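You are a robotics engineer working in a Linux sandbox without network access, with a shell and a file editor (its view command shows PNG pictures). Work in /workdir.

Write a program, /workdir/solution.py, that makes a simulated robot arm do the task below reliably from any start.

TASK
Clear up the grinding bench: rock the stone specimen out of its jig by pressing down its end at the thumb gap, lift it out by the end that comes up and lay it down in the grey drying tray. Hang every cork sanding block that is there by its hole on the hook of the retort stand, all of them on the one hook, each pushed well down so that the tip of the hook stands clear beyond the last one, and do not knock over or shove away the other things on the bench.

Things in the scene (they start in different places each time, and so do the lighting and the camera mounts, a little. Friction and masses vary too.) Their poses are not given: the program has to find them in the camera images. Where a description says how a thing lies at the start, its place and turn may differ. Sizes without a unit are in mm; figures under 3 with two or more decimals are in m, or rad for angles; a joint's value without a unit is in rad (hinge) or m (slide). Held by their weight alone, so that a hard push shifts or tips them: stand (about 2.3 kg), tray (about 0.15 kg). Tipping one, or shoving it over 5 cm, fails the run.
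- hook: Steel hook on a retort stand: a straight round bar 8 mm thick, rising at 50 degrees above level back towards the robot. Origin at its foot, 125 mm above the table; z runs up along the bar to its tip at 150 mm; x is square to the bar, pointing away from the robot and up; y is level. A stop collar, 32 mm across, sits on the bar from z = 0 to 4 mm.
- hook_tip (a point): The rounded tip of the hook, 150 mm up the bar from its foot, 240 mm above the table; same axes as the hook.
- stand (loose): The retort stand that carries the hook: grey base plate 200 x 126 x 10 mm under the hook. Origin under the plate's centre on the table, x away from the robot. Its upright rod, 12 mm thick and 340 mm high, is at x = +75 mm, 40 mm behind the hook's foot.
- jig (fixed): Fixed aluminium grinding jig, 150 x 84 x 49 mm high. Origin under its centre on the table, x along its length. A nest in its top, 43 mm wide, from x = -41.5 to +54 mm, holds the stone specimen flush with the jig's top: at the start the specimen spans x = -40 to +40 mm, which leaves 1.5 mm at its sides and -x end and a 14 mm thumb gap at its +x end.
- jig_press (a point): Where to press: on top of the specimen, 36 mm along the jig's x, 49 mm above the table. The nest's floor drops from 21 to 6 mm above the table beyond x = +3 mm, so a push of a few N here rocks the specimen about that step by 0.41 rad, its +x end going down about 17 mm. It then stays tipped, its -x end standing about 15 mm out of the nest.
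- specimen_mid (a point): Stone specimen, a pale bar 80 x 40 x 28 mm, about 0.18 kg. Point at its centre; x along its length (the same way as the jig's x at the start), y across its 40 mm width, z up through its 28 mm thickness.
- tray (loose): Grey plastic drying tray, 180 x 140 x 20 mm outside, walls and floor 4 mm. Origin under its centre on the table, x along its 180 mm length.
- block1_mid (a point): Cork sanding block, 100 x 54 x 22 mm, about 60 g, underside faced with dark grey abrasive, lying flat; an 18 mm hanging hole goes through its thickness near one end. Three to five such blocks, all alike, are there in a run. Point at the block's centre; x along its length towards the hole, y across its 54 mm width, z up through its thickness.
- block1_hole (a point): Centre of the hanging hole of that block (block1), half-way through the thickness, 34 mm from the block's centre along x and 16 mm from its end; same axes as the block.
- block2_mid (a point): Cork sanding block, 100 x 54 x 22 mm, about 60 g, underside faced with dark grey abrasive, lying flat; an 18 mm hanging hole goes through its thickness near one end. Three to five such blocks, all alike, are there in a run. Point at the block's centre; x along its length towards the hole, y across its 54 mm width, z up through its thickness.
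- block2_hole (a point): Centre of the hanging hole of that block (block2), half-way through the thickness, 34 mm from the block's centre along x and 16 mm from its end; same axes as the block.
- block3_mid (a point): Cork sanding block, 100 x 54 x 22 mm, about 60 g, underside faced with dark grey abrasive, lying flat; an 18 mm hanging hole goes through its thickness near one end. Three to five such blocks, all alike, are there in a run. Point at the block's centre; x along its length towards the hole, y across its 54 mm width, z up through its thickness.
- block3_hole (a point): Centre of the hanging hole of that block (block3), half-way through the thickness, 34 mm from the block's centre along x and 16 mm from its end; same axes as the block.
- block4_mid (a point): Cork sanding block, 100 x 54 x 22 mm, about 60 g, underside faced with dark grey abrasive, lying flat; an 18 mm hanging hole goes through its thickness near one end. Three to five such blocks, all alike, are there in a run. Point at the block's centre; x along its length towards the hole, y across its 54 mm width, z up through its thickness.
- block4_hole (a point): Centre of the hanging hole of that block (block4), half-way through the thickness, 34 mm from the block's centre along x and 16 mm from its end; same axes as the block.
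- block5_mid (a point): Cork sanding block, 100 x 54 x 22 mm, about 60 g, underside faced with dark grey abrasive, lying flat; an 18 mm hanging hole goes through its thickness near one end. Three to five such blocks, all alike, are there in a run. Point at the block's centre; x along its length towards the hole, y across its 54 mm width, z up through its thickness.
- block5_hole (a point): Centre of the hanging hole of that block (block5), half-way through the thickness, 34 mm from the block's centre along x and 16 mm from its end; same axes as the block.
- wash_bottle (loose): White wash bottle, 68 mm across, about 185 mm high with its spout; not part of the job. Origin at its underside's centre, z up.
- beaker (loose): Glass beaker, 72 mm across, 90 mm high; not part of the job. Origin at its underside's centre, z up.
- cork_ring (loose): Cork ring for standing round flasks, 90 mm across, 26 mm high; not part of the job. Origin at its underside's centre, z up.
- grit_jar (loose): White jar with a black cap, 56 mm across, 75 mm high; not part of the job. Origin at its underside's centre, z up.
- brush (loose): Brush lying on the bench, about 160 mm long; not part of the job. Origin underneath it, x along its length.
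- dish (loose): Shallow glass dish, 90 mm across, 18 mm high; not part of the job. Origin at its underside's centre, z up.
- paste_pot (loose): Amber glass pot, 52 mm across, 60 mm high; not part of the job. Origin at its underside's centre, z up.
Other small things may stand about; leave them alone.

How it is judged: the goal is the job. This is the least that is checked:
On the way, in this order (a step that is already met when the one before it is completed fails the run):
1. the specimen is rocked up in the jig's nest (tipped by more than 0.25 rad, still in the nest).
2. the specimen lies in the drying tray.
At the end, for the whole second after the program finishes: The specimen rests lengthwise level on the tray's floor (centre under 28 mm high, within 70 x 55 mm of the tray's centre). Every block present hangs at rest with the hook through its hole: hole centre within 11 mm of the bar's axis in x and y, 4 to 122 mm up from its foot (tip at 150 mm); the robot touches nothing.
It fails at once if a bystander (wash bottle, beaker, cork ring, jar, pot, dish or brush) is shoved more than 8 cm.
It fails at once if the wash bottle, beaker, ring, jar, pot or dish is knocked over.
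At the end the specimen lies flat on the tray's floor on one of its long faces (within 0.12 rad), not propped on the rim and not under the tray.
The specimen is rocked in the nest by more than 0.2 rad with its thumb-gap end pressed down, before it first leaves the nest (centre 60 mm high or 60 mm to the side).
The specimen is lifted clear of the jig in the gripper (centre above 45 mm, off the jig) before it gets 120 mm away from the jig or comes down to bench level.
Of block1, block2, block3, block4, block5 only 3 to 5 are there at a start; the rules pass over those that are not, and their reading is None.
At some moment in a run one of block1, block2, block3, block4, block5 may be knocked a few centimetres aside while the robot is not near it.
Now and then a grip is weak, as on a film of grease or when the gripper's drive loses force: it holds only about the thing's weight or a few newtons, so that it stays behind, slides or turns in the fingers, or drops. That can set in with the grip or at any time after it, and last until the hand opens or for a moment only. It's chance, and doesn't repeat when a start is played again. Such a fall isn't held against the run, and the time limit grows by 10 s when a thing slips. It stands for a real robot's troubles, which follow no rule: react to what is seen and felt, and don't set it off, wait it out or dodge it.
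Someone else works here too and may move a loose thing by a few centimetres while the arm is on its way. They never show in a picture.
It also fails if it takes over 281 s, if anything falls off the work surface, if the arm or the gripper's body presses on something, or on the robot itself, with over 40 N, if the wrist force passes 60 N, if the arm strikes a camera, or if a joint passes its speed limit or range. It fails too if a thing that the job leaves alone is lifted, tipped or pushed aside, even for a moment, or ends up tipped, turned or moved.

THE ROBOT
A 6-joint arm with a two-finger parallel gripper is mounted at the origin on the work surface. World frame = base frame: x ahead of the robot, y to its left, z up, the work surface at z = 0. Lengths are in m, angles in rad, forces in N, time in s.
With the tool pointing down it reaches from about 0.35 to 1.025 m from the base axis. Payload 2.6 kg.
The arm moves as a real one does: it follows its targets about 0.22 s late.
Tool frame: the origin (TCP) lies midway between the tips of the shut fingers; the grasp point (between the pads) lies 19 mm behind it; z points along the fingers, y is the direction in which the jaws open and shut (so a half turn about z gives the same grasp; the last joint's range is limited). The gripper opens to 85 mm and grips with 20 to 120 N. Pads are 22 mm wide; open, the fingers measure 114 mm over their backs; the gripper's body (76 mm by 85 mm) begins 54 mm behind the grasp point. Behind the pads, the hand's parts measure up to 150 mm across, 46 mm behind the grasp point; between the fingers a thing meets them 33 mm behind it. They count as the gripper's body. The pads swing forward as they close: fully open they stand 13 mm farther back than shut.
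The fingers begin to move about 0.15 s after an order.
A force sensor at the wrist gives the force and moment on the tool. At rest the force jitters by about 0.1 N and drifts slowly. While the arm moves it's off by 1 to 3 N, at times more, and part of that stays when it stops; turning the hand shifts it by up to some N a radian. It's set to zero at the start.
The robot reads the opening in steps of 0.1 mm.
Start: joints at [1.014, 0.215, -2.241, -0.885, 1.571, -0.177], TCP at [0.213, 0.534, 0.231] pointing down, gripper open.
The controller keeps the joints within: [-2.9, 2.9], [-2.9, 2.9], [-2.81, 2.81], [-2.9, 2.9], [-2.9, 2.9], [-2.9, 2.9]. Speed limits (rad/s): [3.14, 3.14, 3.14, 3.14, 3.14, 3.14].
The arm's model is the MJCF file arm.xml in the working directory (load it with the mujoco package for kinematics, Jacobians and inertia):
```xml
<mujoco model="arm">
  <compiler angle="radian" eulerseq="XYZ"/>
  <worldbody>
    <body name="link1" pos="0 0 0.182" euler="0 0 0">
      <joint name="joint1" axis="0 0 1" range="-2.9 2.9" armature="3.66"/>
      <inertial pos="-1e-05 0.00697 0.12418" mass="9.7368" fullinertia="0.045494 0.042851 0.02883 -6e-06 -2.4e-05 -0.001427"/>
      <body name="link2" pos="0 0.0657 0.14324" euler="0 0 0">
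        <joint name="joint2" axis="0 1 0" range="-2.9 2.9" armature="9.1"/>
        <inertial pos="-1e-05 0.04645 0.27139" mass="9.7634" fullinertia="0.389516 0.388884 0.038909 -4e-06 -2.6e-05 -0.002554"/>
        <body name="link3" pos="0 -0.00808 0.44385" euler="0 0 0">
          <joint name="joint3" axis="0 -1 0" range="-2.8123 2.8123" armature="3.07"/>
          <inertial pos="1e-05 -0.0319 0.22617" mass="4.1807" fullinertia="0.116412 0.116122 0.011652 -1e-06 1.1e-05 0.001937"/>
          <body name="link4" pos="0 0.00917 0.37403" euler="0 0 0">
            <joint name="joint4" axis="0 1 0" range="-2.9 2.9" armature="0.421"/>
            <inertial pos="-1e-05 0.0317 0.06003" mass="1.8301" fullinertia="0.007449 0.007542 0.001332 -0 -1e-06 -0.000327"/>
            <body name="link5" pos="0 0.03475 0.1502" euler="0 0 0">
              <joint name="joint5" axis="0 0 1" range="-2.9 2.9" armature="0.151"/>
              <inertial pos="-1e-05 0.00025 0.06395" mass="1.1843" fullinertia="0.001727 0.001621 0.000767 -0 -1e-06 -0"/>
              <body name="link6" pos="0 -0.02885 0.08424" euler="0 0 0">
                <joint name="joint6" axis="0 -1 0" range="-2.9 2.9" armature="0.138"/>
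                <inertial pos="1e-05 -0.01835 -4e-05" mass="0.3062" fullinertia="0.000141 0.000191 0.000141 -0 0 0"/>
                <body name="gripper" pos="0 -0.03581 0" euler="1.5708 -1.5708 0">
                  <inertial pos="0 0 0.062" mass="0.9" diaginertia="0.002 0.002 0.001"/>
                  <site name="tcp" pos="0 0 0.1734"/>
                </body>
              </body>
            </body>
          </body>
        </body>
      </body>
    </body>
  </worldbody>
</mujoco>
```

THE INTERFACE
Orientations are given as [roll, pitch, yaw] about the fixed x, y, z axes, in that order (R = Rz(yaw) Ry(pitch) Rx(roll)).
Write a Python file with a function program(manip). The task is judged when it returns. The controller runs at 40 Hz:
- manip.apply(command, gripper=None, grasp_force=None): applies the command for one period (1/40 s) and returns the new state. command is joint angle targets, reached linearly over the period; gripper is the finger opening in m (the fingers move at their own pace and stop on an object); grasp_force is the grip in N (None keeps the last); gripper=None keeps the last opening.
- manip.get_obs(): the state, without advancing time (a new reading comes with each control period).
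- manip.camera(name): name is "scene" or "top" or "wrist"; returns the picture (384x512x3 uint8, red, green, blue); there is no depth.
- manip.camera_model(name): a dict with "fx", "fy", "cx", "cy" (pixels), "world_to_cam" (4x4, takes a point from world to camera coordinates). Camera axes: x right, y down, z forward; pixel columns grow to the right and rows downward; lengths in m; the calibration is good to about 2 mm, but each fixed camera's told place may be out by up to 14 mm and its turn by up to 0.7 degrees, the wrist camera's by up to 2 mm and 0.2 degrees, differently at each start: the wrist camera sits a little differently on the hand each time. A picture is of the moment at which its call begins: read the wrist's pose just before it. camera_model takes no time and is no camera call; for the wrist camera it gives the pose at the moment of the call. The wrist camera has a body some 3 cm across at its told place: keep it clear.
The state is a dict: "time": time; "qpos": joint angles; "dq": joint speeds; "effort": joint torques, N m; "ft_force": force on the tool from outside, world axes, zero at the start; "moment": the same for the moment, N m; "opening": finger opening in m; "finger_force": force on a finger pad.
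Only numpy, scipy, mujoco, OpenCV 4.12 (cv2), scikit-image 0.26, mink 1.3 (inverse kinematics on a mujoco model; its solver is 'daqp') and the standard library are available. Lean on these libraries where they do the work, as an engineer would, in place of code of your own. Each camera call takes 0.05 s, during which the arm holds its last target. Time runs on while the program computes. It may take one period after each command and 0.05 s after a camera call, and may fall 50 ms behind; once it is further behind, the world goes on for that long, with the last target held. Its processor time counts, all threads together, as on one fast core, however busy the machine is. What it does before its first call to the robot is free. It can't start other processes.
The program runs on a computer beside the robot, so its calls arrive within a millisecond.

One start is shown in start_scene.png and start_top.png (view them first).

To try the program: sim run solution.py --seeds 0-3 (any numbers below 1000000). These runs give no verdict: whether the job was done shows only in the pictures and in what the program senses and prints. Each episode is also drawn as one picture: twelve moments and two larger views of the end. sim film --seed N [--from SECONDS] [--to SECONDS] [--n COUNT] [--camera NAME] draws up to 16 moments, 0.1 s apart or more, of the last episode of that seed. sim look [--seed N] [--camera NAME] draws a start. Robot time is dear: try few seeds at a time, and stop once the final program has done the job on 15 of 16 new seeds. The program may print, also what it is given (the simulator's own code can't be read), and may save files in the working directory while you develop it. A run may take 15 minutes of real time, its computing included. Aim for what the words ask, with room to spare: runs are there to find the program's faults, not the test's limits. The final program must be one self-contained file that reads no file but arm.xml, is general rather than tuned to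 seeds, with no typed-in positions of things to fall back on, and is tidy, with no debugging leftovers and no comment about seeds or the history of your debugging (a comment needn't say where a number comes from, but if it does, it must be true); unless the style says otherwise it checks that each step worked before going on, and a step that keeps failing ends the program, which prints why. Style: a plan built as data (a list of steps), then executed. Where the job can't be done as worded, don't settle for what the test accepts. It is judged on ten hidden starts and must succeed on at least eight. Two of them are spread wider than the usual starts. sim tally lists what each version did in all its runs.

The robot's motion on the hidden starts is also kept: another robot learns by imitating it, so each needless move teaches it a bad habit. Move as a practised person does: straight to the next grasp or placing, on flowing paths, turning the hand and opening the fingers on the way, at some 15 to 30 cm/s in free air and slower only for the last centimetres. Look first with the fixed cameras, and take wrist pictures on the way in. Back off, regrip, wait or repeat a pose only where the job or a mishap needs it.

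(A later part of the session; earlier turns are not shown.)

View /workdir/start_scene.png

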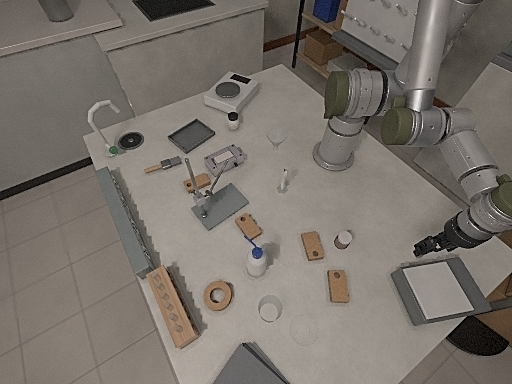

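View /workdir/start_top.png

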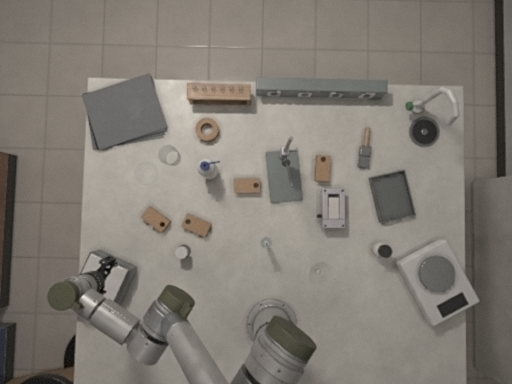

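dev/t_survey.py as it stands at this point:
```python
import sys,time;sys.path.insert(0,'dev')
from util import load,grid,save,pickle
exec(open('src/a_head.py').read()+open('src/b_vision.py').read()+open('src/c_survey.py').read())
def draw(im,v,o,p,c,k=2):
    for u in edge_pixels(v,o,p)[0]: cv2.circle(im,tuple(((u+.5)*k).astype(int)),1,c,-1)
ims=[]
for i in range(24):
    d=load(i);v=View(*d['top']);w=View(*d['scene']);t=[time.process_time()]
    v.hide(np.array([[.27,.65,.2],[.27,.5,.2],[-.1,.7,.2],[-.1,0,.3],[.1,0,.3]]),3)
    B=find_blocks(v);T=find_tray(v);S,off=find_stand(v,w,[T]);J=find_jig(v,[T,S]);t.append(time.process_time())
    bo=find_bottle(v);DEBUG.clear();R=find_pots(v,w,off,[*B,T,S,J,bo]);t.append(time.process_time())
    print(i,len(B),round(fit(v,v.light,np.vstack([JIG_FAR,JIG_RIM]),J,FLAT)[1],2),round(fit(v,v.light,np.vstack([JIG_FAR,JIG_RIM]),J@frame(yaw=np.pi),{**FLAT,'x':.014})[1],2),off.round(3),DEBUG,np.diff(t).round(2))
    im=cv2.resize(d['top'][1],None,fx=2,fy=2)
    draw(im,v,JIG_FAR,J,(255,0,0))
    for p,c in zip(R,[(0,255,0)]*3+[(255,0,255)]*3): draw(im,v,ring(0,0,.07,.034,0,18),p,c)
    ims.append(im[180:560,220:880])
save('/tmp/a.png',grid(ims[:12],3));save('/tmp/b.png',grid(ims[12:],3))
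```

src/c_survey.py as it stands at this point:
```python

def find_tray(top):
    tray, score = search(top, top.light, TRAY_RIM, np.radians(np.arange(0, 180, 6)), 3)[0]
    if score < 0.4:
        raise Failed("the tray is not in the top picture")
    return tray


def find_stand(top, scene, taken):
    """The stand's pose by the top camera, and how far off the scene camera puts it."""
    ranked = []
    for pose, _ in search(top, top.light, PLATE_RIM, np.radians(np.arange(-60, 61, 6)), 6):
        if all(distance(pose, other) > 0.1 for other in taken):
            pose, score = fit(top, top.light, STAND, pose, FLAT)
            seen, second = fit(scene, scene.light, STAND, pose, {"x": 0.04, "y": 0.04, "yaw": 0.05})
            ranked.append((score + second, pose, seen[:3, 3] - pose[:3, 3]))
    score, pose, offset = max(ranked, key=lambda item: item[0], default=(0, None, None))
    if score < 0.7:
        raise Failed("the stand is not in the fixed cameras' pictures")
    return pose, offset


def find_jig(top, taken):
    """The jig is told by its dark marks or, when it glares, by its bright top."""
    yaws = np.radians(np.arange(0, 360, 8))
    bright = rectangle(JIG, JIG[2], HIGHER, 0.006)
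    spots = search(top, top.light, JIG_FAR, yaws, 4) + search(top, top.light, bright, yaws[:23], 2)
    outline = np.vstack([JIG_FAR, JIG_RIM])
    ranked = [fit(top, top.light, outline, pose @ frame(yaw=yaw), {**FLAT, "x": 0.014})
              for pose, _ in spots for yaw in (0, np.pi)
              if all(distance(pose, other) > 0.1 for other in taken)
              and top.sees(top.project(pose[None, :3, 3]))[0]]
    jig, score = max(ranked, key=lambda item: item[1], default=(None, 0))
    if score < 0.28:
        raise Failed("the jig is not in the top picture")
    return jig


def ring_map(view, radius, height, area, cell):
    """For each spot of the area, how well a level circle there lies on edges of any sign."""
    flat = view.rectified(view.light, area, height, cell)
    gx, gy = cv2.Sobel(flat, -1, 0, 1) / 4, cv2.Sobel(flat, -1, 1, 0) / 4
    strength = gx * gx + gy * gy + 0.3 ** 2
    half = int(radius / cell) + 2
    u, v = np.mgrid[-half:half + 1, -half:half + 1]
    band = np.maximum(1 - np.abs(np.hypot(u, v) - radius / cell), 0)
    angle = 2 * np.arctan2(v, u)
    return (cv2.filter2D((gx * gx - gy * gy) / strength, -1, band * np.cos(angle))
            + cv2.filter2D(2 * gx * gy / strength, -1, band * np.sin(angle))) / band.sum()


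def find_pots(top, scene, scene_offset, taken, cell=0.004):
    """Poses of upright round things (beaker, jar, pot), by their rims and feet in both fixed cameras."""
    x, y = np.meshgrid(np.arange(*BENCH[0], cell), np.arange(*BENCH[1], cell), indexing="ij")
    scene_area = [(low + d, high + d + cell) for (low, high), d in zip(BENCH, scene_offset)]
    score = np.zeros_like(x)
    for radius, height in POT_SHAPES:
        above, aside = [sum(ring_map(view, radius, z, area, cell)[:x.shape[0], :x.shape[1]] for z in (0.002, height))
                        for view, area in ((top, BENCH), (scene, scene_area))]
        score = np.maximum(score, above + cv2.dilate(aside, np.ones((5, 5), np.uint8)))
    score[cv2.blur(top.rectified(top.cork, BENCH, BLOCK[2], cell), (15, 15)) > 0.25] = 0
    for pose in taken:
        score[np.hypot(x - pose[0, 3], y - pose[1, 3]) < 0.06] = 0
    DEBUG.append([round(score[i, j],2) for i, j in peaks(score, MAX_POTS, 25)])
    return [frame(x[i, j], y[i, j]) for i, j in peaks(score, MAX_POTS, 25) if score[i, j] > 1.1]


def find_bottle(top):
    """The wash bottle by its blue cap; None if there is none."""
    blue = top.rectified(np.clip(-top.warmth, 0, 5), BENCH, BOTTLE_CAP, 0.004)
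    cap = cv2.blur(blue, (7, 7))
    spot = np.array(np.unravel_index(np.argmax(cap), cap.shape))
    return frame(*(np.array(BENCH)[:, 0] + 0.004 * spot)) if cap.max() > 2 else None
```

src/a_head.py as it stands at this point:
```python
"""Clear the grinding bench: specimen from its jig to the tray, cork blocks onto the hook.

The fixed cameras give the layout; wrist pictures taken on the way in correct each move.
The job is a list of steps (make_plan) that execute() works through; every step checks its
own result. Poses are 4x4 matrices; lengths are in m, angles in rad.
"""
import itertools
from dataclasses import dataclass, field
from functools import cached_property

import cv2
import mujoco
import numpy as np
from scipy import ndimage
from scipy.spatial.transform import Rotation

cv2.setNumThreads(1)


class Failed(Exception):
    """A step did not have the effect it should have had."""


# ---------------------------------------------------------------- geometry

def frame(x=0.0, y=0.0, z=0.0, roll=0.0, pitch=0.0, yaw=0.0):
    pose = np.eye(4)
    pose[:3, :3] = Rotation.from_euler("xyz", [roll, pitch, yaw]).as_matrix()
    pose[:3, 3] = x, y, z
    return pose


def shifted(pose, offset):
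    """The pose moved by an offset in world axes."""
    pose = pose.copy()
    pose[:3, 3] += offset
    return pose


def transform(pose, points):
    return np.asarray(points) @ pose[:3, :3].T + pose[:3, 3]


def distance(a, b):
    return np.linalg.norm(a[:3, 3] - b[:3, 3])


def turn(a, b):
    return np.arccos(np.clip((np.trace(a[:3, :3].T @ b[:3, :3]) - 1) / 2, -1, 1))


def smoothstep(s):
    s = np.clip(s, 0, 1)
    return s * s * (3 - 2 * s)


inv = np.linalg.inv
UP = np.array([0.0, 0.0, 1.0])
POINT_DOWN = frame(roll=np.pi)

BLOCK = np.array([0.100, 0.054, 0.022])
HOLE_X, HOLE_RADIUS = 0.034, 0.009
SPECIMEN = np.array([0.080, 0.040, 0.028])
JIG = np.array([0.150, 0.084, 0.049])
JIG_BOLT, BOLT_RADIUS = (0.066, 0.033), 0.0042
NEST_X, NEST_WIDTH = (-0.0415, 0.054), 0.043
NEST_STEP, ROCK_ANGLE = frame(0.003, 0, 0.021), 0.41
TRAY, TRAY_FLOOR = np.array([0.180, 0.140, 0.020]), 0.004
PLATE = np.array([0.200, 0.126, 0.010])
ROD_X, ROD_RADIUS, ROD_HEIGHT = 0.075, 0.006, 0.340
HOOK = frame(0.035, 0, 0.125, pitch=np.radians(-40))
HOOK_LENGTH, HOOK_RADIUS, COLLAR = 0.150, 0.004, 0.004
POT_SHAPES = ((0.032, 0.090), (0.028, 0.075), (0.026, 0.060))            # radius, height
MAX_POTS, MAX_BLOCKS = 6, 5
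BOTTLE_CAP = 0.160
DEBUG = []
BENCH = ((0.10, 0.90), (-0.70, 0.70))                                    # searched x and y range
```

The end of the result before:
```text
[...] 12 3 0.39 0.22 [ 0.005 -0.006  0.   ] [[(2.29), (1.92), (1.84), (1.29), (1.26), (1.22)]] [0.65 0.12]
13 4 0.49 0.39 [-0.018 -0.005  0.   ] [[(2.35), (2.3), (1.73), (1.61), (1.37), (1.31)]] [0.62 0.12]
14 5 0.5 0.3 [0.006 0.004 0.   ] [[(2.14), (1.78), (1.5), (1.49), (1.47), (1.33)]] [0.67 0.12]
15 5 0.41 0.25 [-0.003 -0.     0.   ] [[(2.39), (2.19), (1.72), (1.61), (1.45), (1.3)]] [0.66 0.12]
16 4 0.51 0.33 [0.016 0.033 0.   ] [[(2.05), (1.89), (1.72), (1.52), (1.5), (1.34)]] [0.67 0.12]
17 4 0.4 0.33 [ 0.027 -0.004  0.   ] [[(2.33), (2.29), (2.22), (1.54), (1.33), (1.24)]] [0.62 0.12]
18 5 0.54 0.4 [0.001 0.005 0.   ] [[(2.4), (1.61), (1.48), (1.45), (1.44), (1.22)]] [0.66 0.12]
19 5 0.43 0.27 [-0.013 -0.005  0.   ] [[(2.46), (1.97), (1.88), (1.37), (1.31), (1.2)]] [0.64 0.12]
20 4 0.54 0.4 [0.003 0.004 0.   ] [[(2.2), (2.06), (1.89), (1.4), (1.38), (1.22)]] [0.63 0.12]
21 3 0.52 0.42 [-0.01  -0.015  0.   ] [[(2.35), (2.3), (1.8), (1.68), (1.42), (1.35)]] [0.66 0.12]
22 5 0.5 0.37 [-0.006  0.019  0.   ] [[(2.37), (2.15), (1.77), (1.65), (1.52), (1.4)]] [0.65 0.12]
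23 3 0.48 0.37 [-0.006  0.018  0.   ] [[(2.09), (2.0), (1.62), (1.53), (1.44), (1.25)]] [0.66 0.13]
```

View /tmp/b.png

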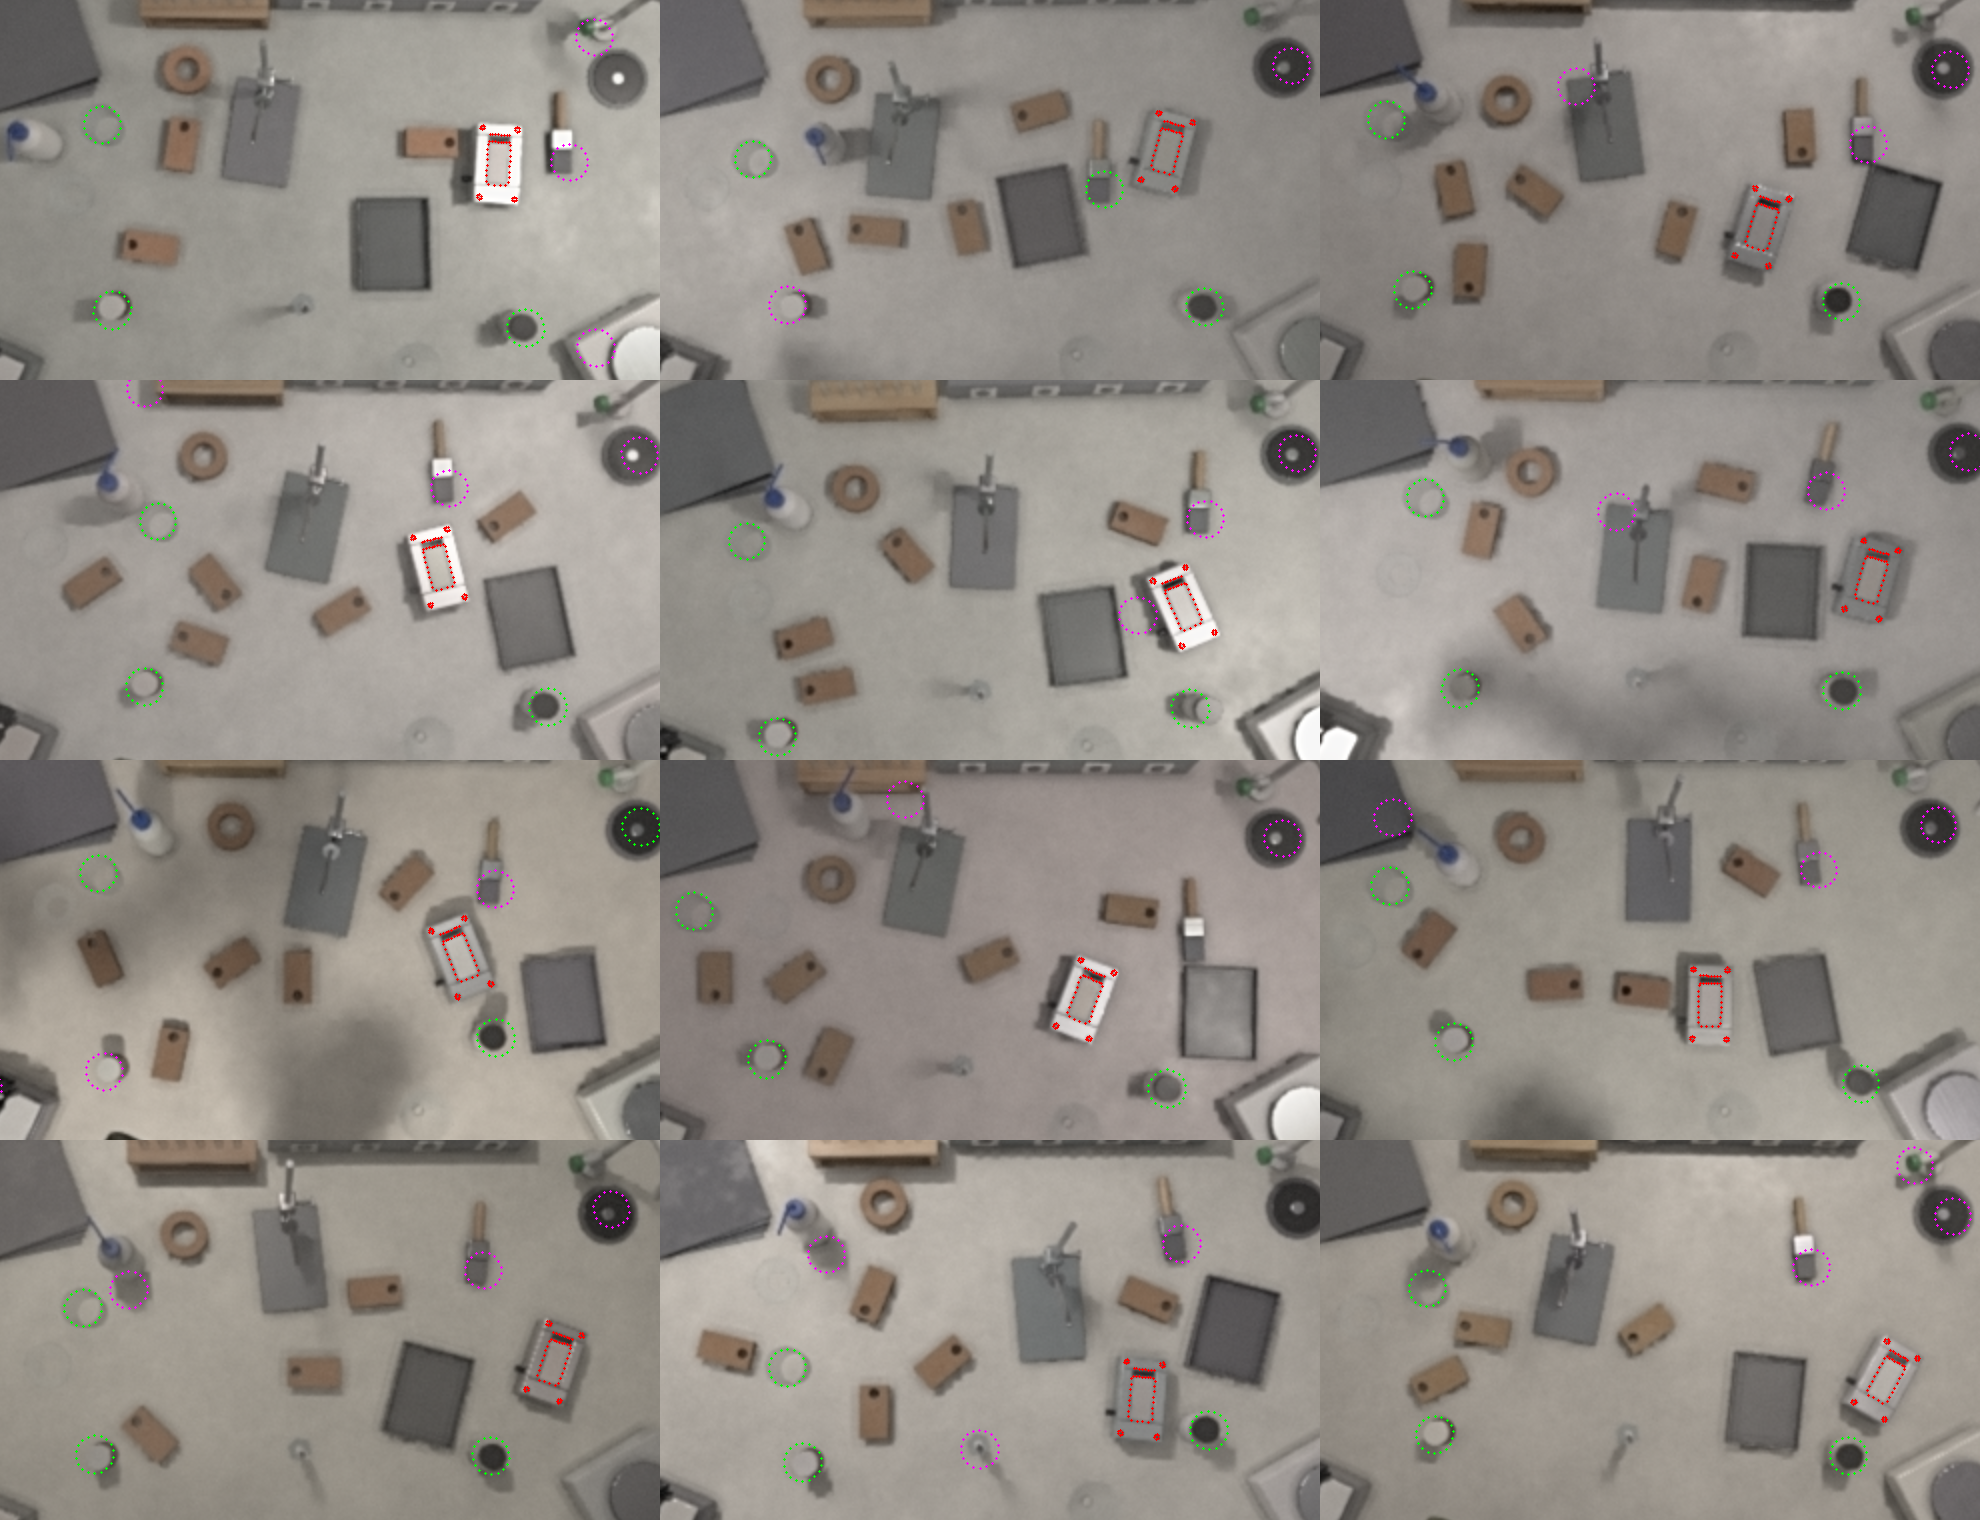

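```bash
cd /workdir; python - <<'E'
s=open('src/c_survey.py').read()
a=s.index('def find_pots');b=s.index('def find_bottle')
s=s[:a]+'''def find_round_things(top, scene, scene_offset, shapes, count, barred, cell=0.004):
    """Poses of upright round things, by their rims and feet in both fixed cameras.

    barred(points) tells which spots of the bench are known to hold something else.
    """
    x, y = np.meshgrid(np.arange(*BENCH[0], cell), np.arange(*BENCH[1], cell), indexing="ij")
    scene_area = [(low + d, high + d + cell) for (low, high), d in zip(BENCH, scene_offset)]
    score = np.zeros_like(x)
    for radius, height in shapes:
        above, aside = [sum(ring_map(view, radius, z, area, cell)[:x.shape[0], :x.shape[1]] for z in (0.002, height))
                        for view, area in ((top, BENCH), (scene, scene_area))]
        score = np.maximum(score, above + cv2.dilate(aside, np.ones((5, 5), np.uint8)))
    score[barred(np.dstack([x, y, np.zeros_like(x)]))] = 0
    return [frame(x[i, j], y[i, j]) for i, j in peaks(score, count, 25) if score[i, j] > 1.3]


def find_brush(top, barred):
    """The brush by its wooden handle, with x towards its dark head; None if there is none."""
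    handle = rectangle((0.085, 0.018), 0.012, HIGHER, 0.004)
    for pose, score in search(top, top.cork * 2, handle, np.radians(np.arange(0, 180, 10)), 8):
        if score > 0.3 and not barred(pose[:3, 3]):
            ends = [pose @ frame(yaw=yaw) @ frame(0.038) for yaw in (0, np.pi)]
            heads = top.project(np.array([transform(end, (0.055, 0, 0.01)) for end in ends]))
            return ends[np.argmin(sample(top.light, heads[None])[0])]
    return None


'''+s[b:]
s+='''
def covers(things, margin):
    """A test of which points lie within a margin of the footprints of (pose, size) pairs."""
    return lambda points: np.any([np.all(np.abs(transform(inv(pose), points)[..., :2]) < size[:2] / 2 + margin, axis=-1)
                                  for pose, size in things], axis=0)


def find_bystanders(top, scene, scene_offset, known):
    """Poses of the things to keep clear of, by kind."""
    bottle = find_bottle(top)
    bottles = [] if bottle is None else [bottle]
    known = known + [(pose, np.full(2, 0.05)) for pose in bottles]
    rings = find_round_things(top, scene, scene_offset, FLAT_SHAPES, 2, covers(known, 0.04))
    corky = [(pose, np.full(2, 0.04)) for pose in rings
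             if top.rectified(top.cork, around(pose, 0.04), BLOCK[2], 0.004).mean() > 0.25]
    pots = find_round_things(top, scene, scene_offset, POT_SHAPES, 5, covers(known + corky, 0.025))
    brush = find_brush(top, covers(known + corky, 0.025))
    return {"bottle": bottles, "ring": rings, "pot": pots, "brush": [] if brush is None else [brush]}

'''
open('src/c_survey.py','w').write(s)
s=open('src/a_head.py').read()
s=s.replace("MAX_POTS, MAX_BLOCKS = 6, 5\n","FLAT_SHAPES = ((0.045, 0.022),)                                          # cork ring and dish\n").replace("DEBUG = []\n","")
open('src/a_head.py','w').write(s)
s=open('dev/t_survey.py').read()
s=s.replace("bo=find_bottle(v);DEBUG.clear();R=find_pots(v,w,off,[*B,T,S,J,bo])","O=find_bystanders(v,w,off,[(T,TRAY),(S,PLATE),(J,JIG)]+[(b,BLOCK) for b in B]);R=O['pot'];DEBUG={k:len(x) for k,x in O.items()}")
s=s.replace("    ims.append","    for p in O['ring']: draw(im,v,ring(0,0,.02,.045,0,24),p,(255,255,0))\n    for p in O['brush']: draw(im,v,rectangle((.16,.045),.02,0,.01),p,(0,255,255))\n    ims.append")
open('dev/t_survey.py','w').write(s)
E
python dev/t_survey.py | cut -c1-200
cat > src/d_arm.py <<'E'

# ---------------------------------------------------------------- the arm and its room

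ARM, HAND, FOREARM = 1, 2, 4                # collision groups
LINK_SHAPES = [                             # body, from, to, radius, group, groups that it must avoid
    ("world", (0, 0, 0), (0, 0, 0.25), 0.064, 0, ARM | HAND),
    ("link1", (0, -0.100, 0.143), (0, 0.066, 0.143), 0.073, 0, ARM | HAND),
    ("link2", (0, 0, 0), (0, 0.110, 0), 0.068, 0, ARM | HAND),
    ("link2", (0, 0.060, 0), (0, 0.060, 0.444), 0.042, 0, ARM | HAND),
    ("link2", (0, 0, 0.444), (0, 0.150, 0.444), 0.065, 0, HAND),
    ("link3", (0, -0.100, 0), (0, 0, 0), 0.070, ARM, HAND),
    ("link3", (0, -0.045, 0), (0, -0.045, 0.374), 0.045, ARM, HAND),
    ("link3", (0, -0.120, 0.374), (0, 0.010, 0.374), 0.062, ARM, HAND),
    ("link4", (0, 0, 0), (0, 0.082, 0), 0.058, ARM, 0),
    ("link4", (0, 0.035, 0), (0, 0.035, 0.150), 0.052, ARM, 0),
    ("link5", (0, 0, 0), (0, 0, 0.084), 0.050, ARM, 0),
    ("link5", (0, 0.065, 0.084), (0, -0.065, 0.084), 0.050, ARM, 0),
    ("gripper", (0, 0, 0), (0, 0, 0.060), 0.043, HAND, 0),
]
BOX, CYLINDER, SPHERE = mujoco.mjtGeom.mjGEOM_BOX, mujoco.mjtGeom.mjGEOM_CYLINDER, mujoco.mjtGeom.mjGEOM_SPHERE


def standing(kind, length, width, height, x=0.0, z=0.0):
    return kind, (length / 2, width / 2, height / 2) if kind == BOX else (length / 2, height / 2, 0), frame(x, 0, z + height / 2)


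OBSTACLES = {                               # how many at most, and the parts: type, half sizes, place
    "stand": (1, [standing(BOX, *PLATE), standing(CYLINDER, 0.020, 0.020, ROD_HEIGHT, ROD_X),
                  standing(BOX, 0.070, 0.070, 0.050, 0.062, 0.090),
                  (CYLINDER, (HOOK_RADIUS, HOOK_LENGTH / 2, 0), HOOK @ frame(z=HOOK_LENGTH / 2))]),
    "hung": (5, [(BOX, (0.052, 0.032, 0.011), frame(-HOLE_X, pitch=0))]),
    "jig": (1, [standing(BOX, *JIG), (BOX, (0.006, 0.009, 0.006), frame(-0.030, 0.050, 0.035))]),
    "tray": (1, [standing(BOX, *TRAY)]),
    "block": (6, [(BOX, BLOCK / 2, frame())]),
    "bottle": (1, [standing(CYLINDER, 0.076, 0.076, 0.150), standing(CYLINDER, 0.150, 0.150, 0.045, z=0.145)]),
    "pot": (5, [standing(CYLINDER, 0.068, 0.068, 0.090)]),
    "ring": (2, [standing(CYLINDER, 0.090, 0.090, 0.026)]),
    "brush": (1, [standing(BOX, 0.160, 0.045, 0.025)]),
    "camera": (1, [(SPHERE, (0.100, 0, 0), frame())]),
}
CLUTTER = 0.125                             # the arm's links stay above anything small and unlisted
SIGHT = 0.020                               # clearances are measured up to this
JOINT_LIMITS = np.array([2.85, 2.85, 2.76, 2.50, 2.85, 2.86])


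def setback(opening):
    """How far the fingertips stand behind the TCP at an opening."""
    return 0.057 * (0.995 - np.sqrt(1 - (opening / 0.114 - 0.1) ** 2))


def finger_boxes(opening):
    """(half sizes, centre) in the tool frame of each side's fingertip, finger and linkage, and the palm."""
    y, z = opening / 2, -setback(opening)
    boxes = [((0.019, 0.030, 0.020), (0, 0, -0.072))]
    for side in (1, -1):
        boxes += [((0.011, 0.004, 0.005), (0, side * (y + 0.004), z - 0.005)),
                  ((0.011, 0.007, 0.017), (0, side * (y + 0.007), z - 0.027)),
                  ((0.019, 0.020, 0.030), (0, side * (y + 0.0125), z - 0.074))]
    return boxes


def box_corners(half, centre=(0, 0, 0)):
    return np.array(list(itertools.product((-1, 1), repeat=3))) * half + centre


class Arm:
    """Kinematics, and a MuJoCo collision model of the arm among the things on the bench.

    Routes are drawn in postures: the TCP's position, the pitch of link 4, and joints 5 and 6.
    A straight line between two postures turns the wrist over without meeting a singularity.
    """

    def __init__(self):
        spec = mujoco.MjSpec.from_file("arm.xml")

        def add(body, group, avoids, **shape):
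            return spec.body(body).add_geom(contype=group, conaffinity=avoids, margin=SIGHT, **shape)

        links = [add(body, group, avoids, type=CYLINDER, fromto=[*start, *end], size=[radius, 0, 0])
                 for body, start, end, radius, group, avoids in LINK_SHAPES]
        self.tcp = spec.site("tcp").pos.copy()
        body = add("gripper", HAND, 0, type=BOX, size=[0.038, 0.0425, 0.020], pos=self.tcp - [0, 0, 0.093])
        fingers = [add("gripper", HAND, 0, type=BOX, size=half) for half, _ in finger_boxes(0)]
        camera = add("gripper", HAND, 0, type=SPHERE, size=[0.020, 0, 0])
        load = add("gripper", HAND, 0, type=BOX, size=BLOCK / 2)
        add("world", 0, ARM, type=mujoco.mjtGeom.mjGEOM_PLANE, size=[2, 2, 1], pos=[0, 0, CLUTTER - 0.012])
        things = {name: [[add("world", 0, ARM | HAND, type=kind, size=size) for kind, size, _ in parts]
                         for _ in range(count)] for name, (count, parts) in OBSTACLES.items()}
        self.model = spec.compile()
        self.model.opt.disableflags |= mujoco.mjtDisableBit.mjDSBL_MIDPHASE
        self.model.geom_sameframe[:] = 0
        self.data = mujoco.MjData(self.model)
        self.fingers, self.camera, self.load = [g.id for g in fingers], camera.id, load.id
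        self.visible = [g.id for g in [*links, body, *fingers]]
        self.things = {name: [[g.id for g in parts] for parts in slots] for name, slots in things.items()}

        _, link1, link2, link3, link4, link5, link6, gripper = self.model.body_pos
        self.shoulder, self.upper_arm, self.forearm = link1[2] + link2[2], link3[2], link4[2]
        self.wrist_link, self.tool = link5[2] + link6[2], self.tcp[2] - link6[1] - gripper[1]
        self.sideways = link2[1] + link3[1] + link4[1] + link5[1]

    def pose(self, joints):
        self.data.qpos[:] = joints
        mujoco.mj_kinematics(self.model, self.data)
        pose = np.eye(4)
        pose[:3, :3], pose[:3, 3] = self.data.site_xmat[0].reshape(3, 3), self.data.site_xpos[0]
        return pose

    def posture(self, joints):
        return np.r_[self.pose(joints)[:3, 3], joints[1] - joints[2] + joints[3], joints[4:]]

    def postures(self, poses, wrist, roll=0.0):
        """Postures for tool poses; wrist is the sign of joint 5, and joint 6 starts nearest to roll."""
        poses = np.asarray(poses)
        position, axis = poses[:, :3, 3], poses[:, :3, 2]
        centre = position - self.tool * axis
        heading = np.arctan2(centre[:, 1], centre[:, 0]) - np.arcsin(
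            np.minimum(self.sideways / np.hypot(centre[:, 0], centre[:, 1]), 1))
        ahead = np.c_[np.cos(heading), np.sin(heading), np.zeros_like(heading)]
        pitch = np.arctan2(-wrist * axis[:, 2], wrist * np.sum(axis * ahead, axis=1))
        pitch = (pitch + np.pi / 2) % (2 * np.pi) - np.pi / 2
        link = ahead * np.sin(pitch)[:, None] + UP * np.cos(pitch)[:, None]
        fifth = wrist * np.arccos(-np.sum(axis * np.cross(UP, ahead), axis=1))
        sixth = np.arctan2(-np.sum(link * poses[:, :3, 1], axis=1), np.sum(link * poses[:, :3, 0], axis=1))
        return np.c_[position, pitch, fifth, np.unwrap(np.r_[roll, sixth])[1:]]

    def joints(self, postures):
        """Joint angles for postures, elbow up; None if any is out of reach."""
        x, y, z, pitch, fifth, sixth = postures.T
        aside = self.sideways - self.tool * np.cos(fifth)
        with np.errstate(invalid="ignore"):
            ahead = np.sqrt(x * x + y * y - aside * aside)
            out = ahead - self.tool * np.sin(fifth) * np.cos(pitch) - self.wrist_link * np.sin(pitch)
            up = z + self.tool * np.sin(fifth) * np.sin(pitch) - self.wrist_link * np.cos(pitch) - self.shoulder
            bend = np.arccos((out * out + up * up - self.upper_arm ** 2 - self.forearm ** 2)
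                             / (2 * self.upper_arm * self.forearm))
        lean = np.arctan2(out, up) - np.arctan2(self.forearm * np.sin(bend), self.upper_arm + self.forearm * np.cos(bend))
        joints = np.c_[np.arctan2(y, x) - np.arctan2(aside, ahead), lean, -bend, pitch - lean - bend, fifth, sixth]
        return joints if np.all(np.abs(joints) <= JOINT_LIMITS) and np.all(bend > 0.4) else None

    def place(self, geom, pose):
        self.model.geom_pos[geom] = pose[:3, 3]
        mujoco.mju_mat2Quat(self.model.geom_quat[geom], pose[:3, :3].flatten())

    def arrange(self, things, opening, load=None):
        """Set out the obstacles (poses by kind), the fingers, and the pose in hand of what is carried."""
        for name, slots in self.things.items():
            for geoms, pose in itertools.zip_longest(slots, things.get(name, [])[:len(slots)]):
                self.model.geom_conaffinity[geoms] = 0 if pose is None else ARM | HAND
                if pose is not None:
                    for geom, (_, _, place) in zip(geoms, OBSTACLES[name][1]):
                        self.place(geom, pose @ place)
        self.model.geom_pos[self.fingers] = [self.tcp + centre for _, centre in finger_boxes(opening)]
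        self.model.geom_contype[self.load] = 0 if load is None else HAND
        if load is not None:
            self.place(self.load, shifted(load, self.tcp))

    def clearance(self, path, enough=-np.inf):
        """Least distance to anything along a joint path; gives up as soon as it is not enough."""
        least = SIGHT
        for joints in path:
            self.data.qpos[:] = joints
            mujoco.mj_kinematics(self.model, self.data)
            mujoco.mj_collision(self.model, self.data)
            if self.data.ncon:
                least = min(least, self.data.contact.dist.min())
                if least < enough:
                    break
        return least

    def hide_in(self, view, joints):
        self.pose(joints)
        for geom in self.visible:
            corners = box_corners(self.model.geom_aabb[geom, 3:])
            view.hide(corners @ self.data.geom_xmat[geom].reshape(3, 3).T + self.data.geom_xpos[geom], 2)

E
```

View /tmp/a.png

```text
0 3 0.48 0.37 [-0.018  0.002  0.   ] {'bottle': 1, 'ring': 2, 'pot': 5, 'brush': 1} [1.21 0.35]
1 5 0.44 0.34 [ 0.019 -0.011  0.   ] {'bottle': 1, 'ring': 2, 'pot': 5, 'brush': 0} [1.01 0.4 ]
2 4 0.38 0.32 [-0.015  0.022  0.   ] {'bottle': 1, 'ring': 2, 'pot': 5, 'brush': 1} [0.95 0.38]
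3 5 0.47 0.38 [0.003 0.02  0.   ] {'bottle': 1, 'ring': 2, 'pot': 5, 'brush': 1} [1.05 0.44]
4 5 0.54 0.44 [0.01 0.   0.  ] {'bottle': 1, 'ring': 2, 'pot': 3, 'brush': 1} [1.15 0.44]
5 4 0.53 0.42 [ 0.006 -0.002  0.   ] {'bottle': 1, 'ring': 2, 'pot': 3, 'brush': 1} [1.09 0.38]
6 3 0.48 0.38 [0.015 0.009 0.   ] {'bottle': 1, 'ring': 2, 'pot': 4, 'brush': 1} [0.91 0.44]
7 5 0.46 0.34 [-0.008  0.011  0.   ] {'bottle': 1, 'ring': 2, 'pot': 5, 'brush': 1} [1.02 0.47]
8 3 0.51 0.41 [0.015 0.007 0.   ] {'bottle': 1, 'ring': 2, 'pot': 4, 'brush': 1} [0.96 0.46]
9 4 0.49 0.38 [-0.018  0.008  0.   ] {'bottle': 1, 'ring': 2, 'pot': 5, 'brush': 1} [1.09 0.45]
10 3 0.49 0.34 [0.004 0.011 0.   ] {'bottle': 1, 'ring': 2, 'pot': 5, 'brush': 1} [1.06 0.4 ]
11 4 0.48 0.4 [ 0.014 -0.003  0.   ] {'bottle': 1, 'ring': 2, 'pot': 5, 'brush': 1} [1.02 0.46]
12 3 0.39 0.22 [ 0.005 -0.006  0.   ] {'bottle': 1, 'ring': 2, 'pot': 3, 'brush': 1} [1.08 0.38]
13 4 0.49 0.39 [-0.018 -0.005  0.   ] {'bottle': 1, 'ring': 2, 'pot': 5, 'brush': 1} [0.97 0.44]
14 5 0.5 0.3 [0.006 0.004 0.   ] {'bottle': 1, 'ring': 2, 'pot': 5, 'brush': 1} [0.92 0.38]
15 5 0.41 0.25 [-0.003 -0.     0.   ] {'bottle': 1, 'ring': 2, 'pot': 5, 'brush': 1} [0.92 0.38]
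16 4 0.51 0.33 [0.016 0.033 0.   ] {'bottle': 1, 'ring': 2, 'pot': 5, 'brush': 1} [1.08 0.43]
17 4 0.4 0.33 [ 0.027 -0.004  0.   ] {'bottle': 1, 'ring': 2, 'pot': 4, 'brush': 1} [1.03 0.46]
18 5 0.54 0.4 [0.001 0.005 0.   ] {'bottle': 1, 'ring': 2, 'pot': 5, 'brush': 1} [1.1  0.39]
19 5 0.43 0.27 [-0.013 -0.005  0.   ] {'bottle': 1, 'ring': 2, 'pot': 5, 'brush': 1} [1.1  0.41]
20 4 0.54 0.4 [0.003 0.004 0.   ] {'bottle': 1, 'ring': 2, 'pot': 5, 'brush': 1} [1.09 0.46]
21 3 0.52 0.42 [-0.01  -0.015  0.   ] {'bottle': 1, 'ring': 2, 'pot': 5, 'brush': 1} [1.13 0.41]
22 5 0.5 0.37 [-0.006  0.019  0.   ] {'bottle': 1, 'ring': 2, 'pot': 5, 'brush': 1} [0.97 0.43]
23 3 0.48 0.37 [-0.006  0.018  0.   ] {'bottle': 1, 'ring': 2, 'pot': 5, 'brush': 1} [1.12 0.38]
```

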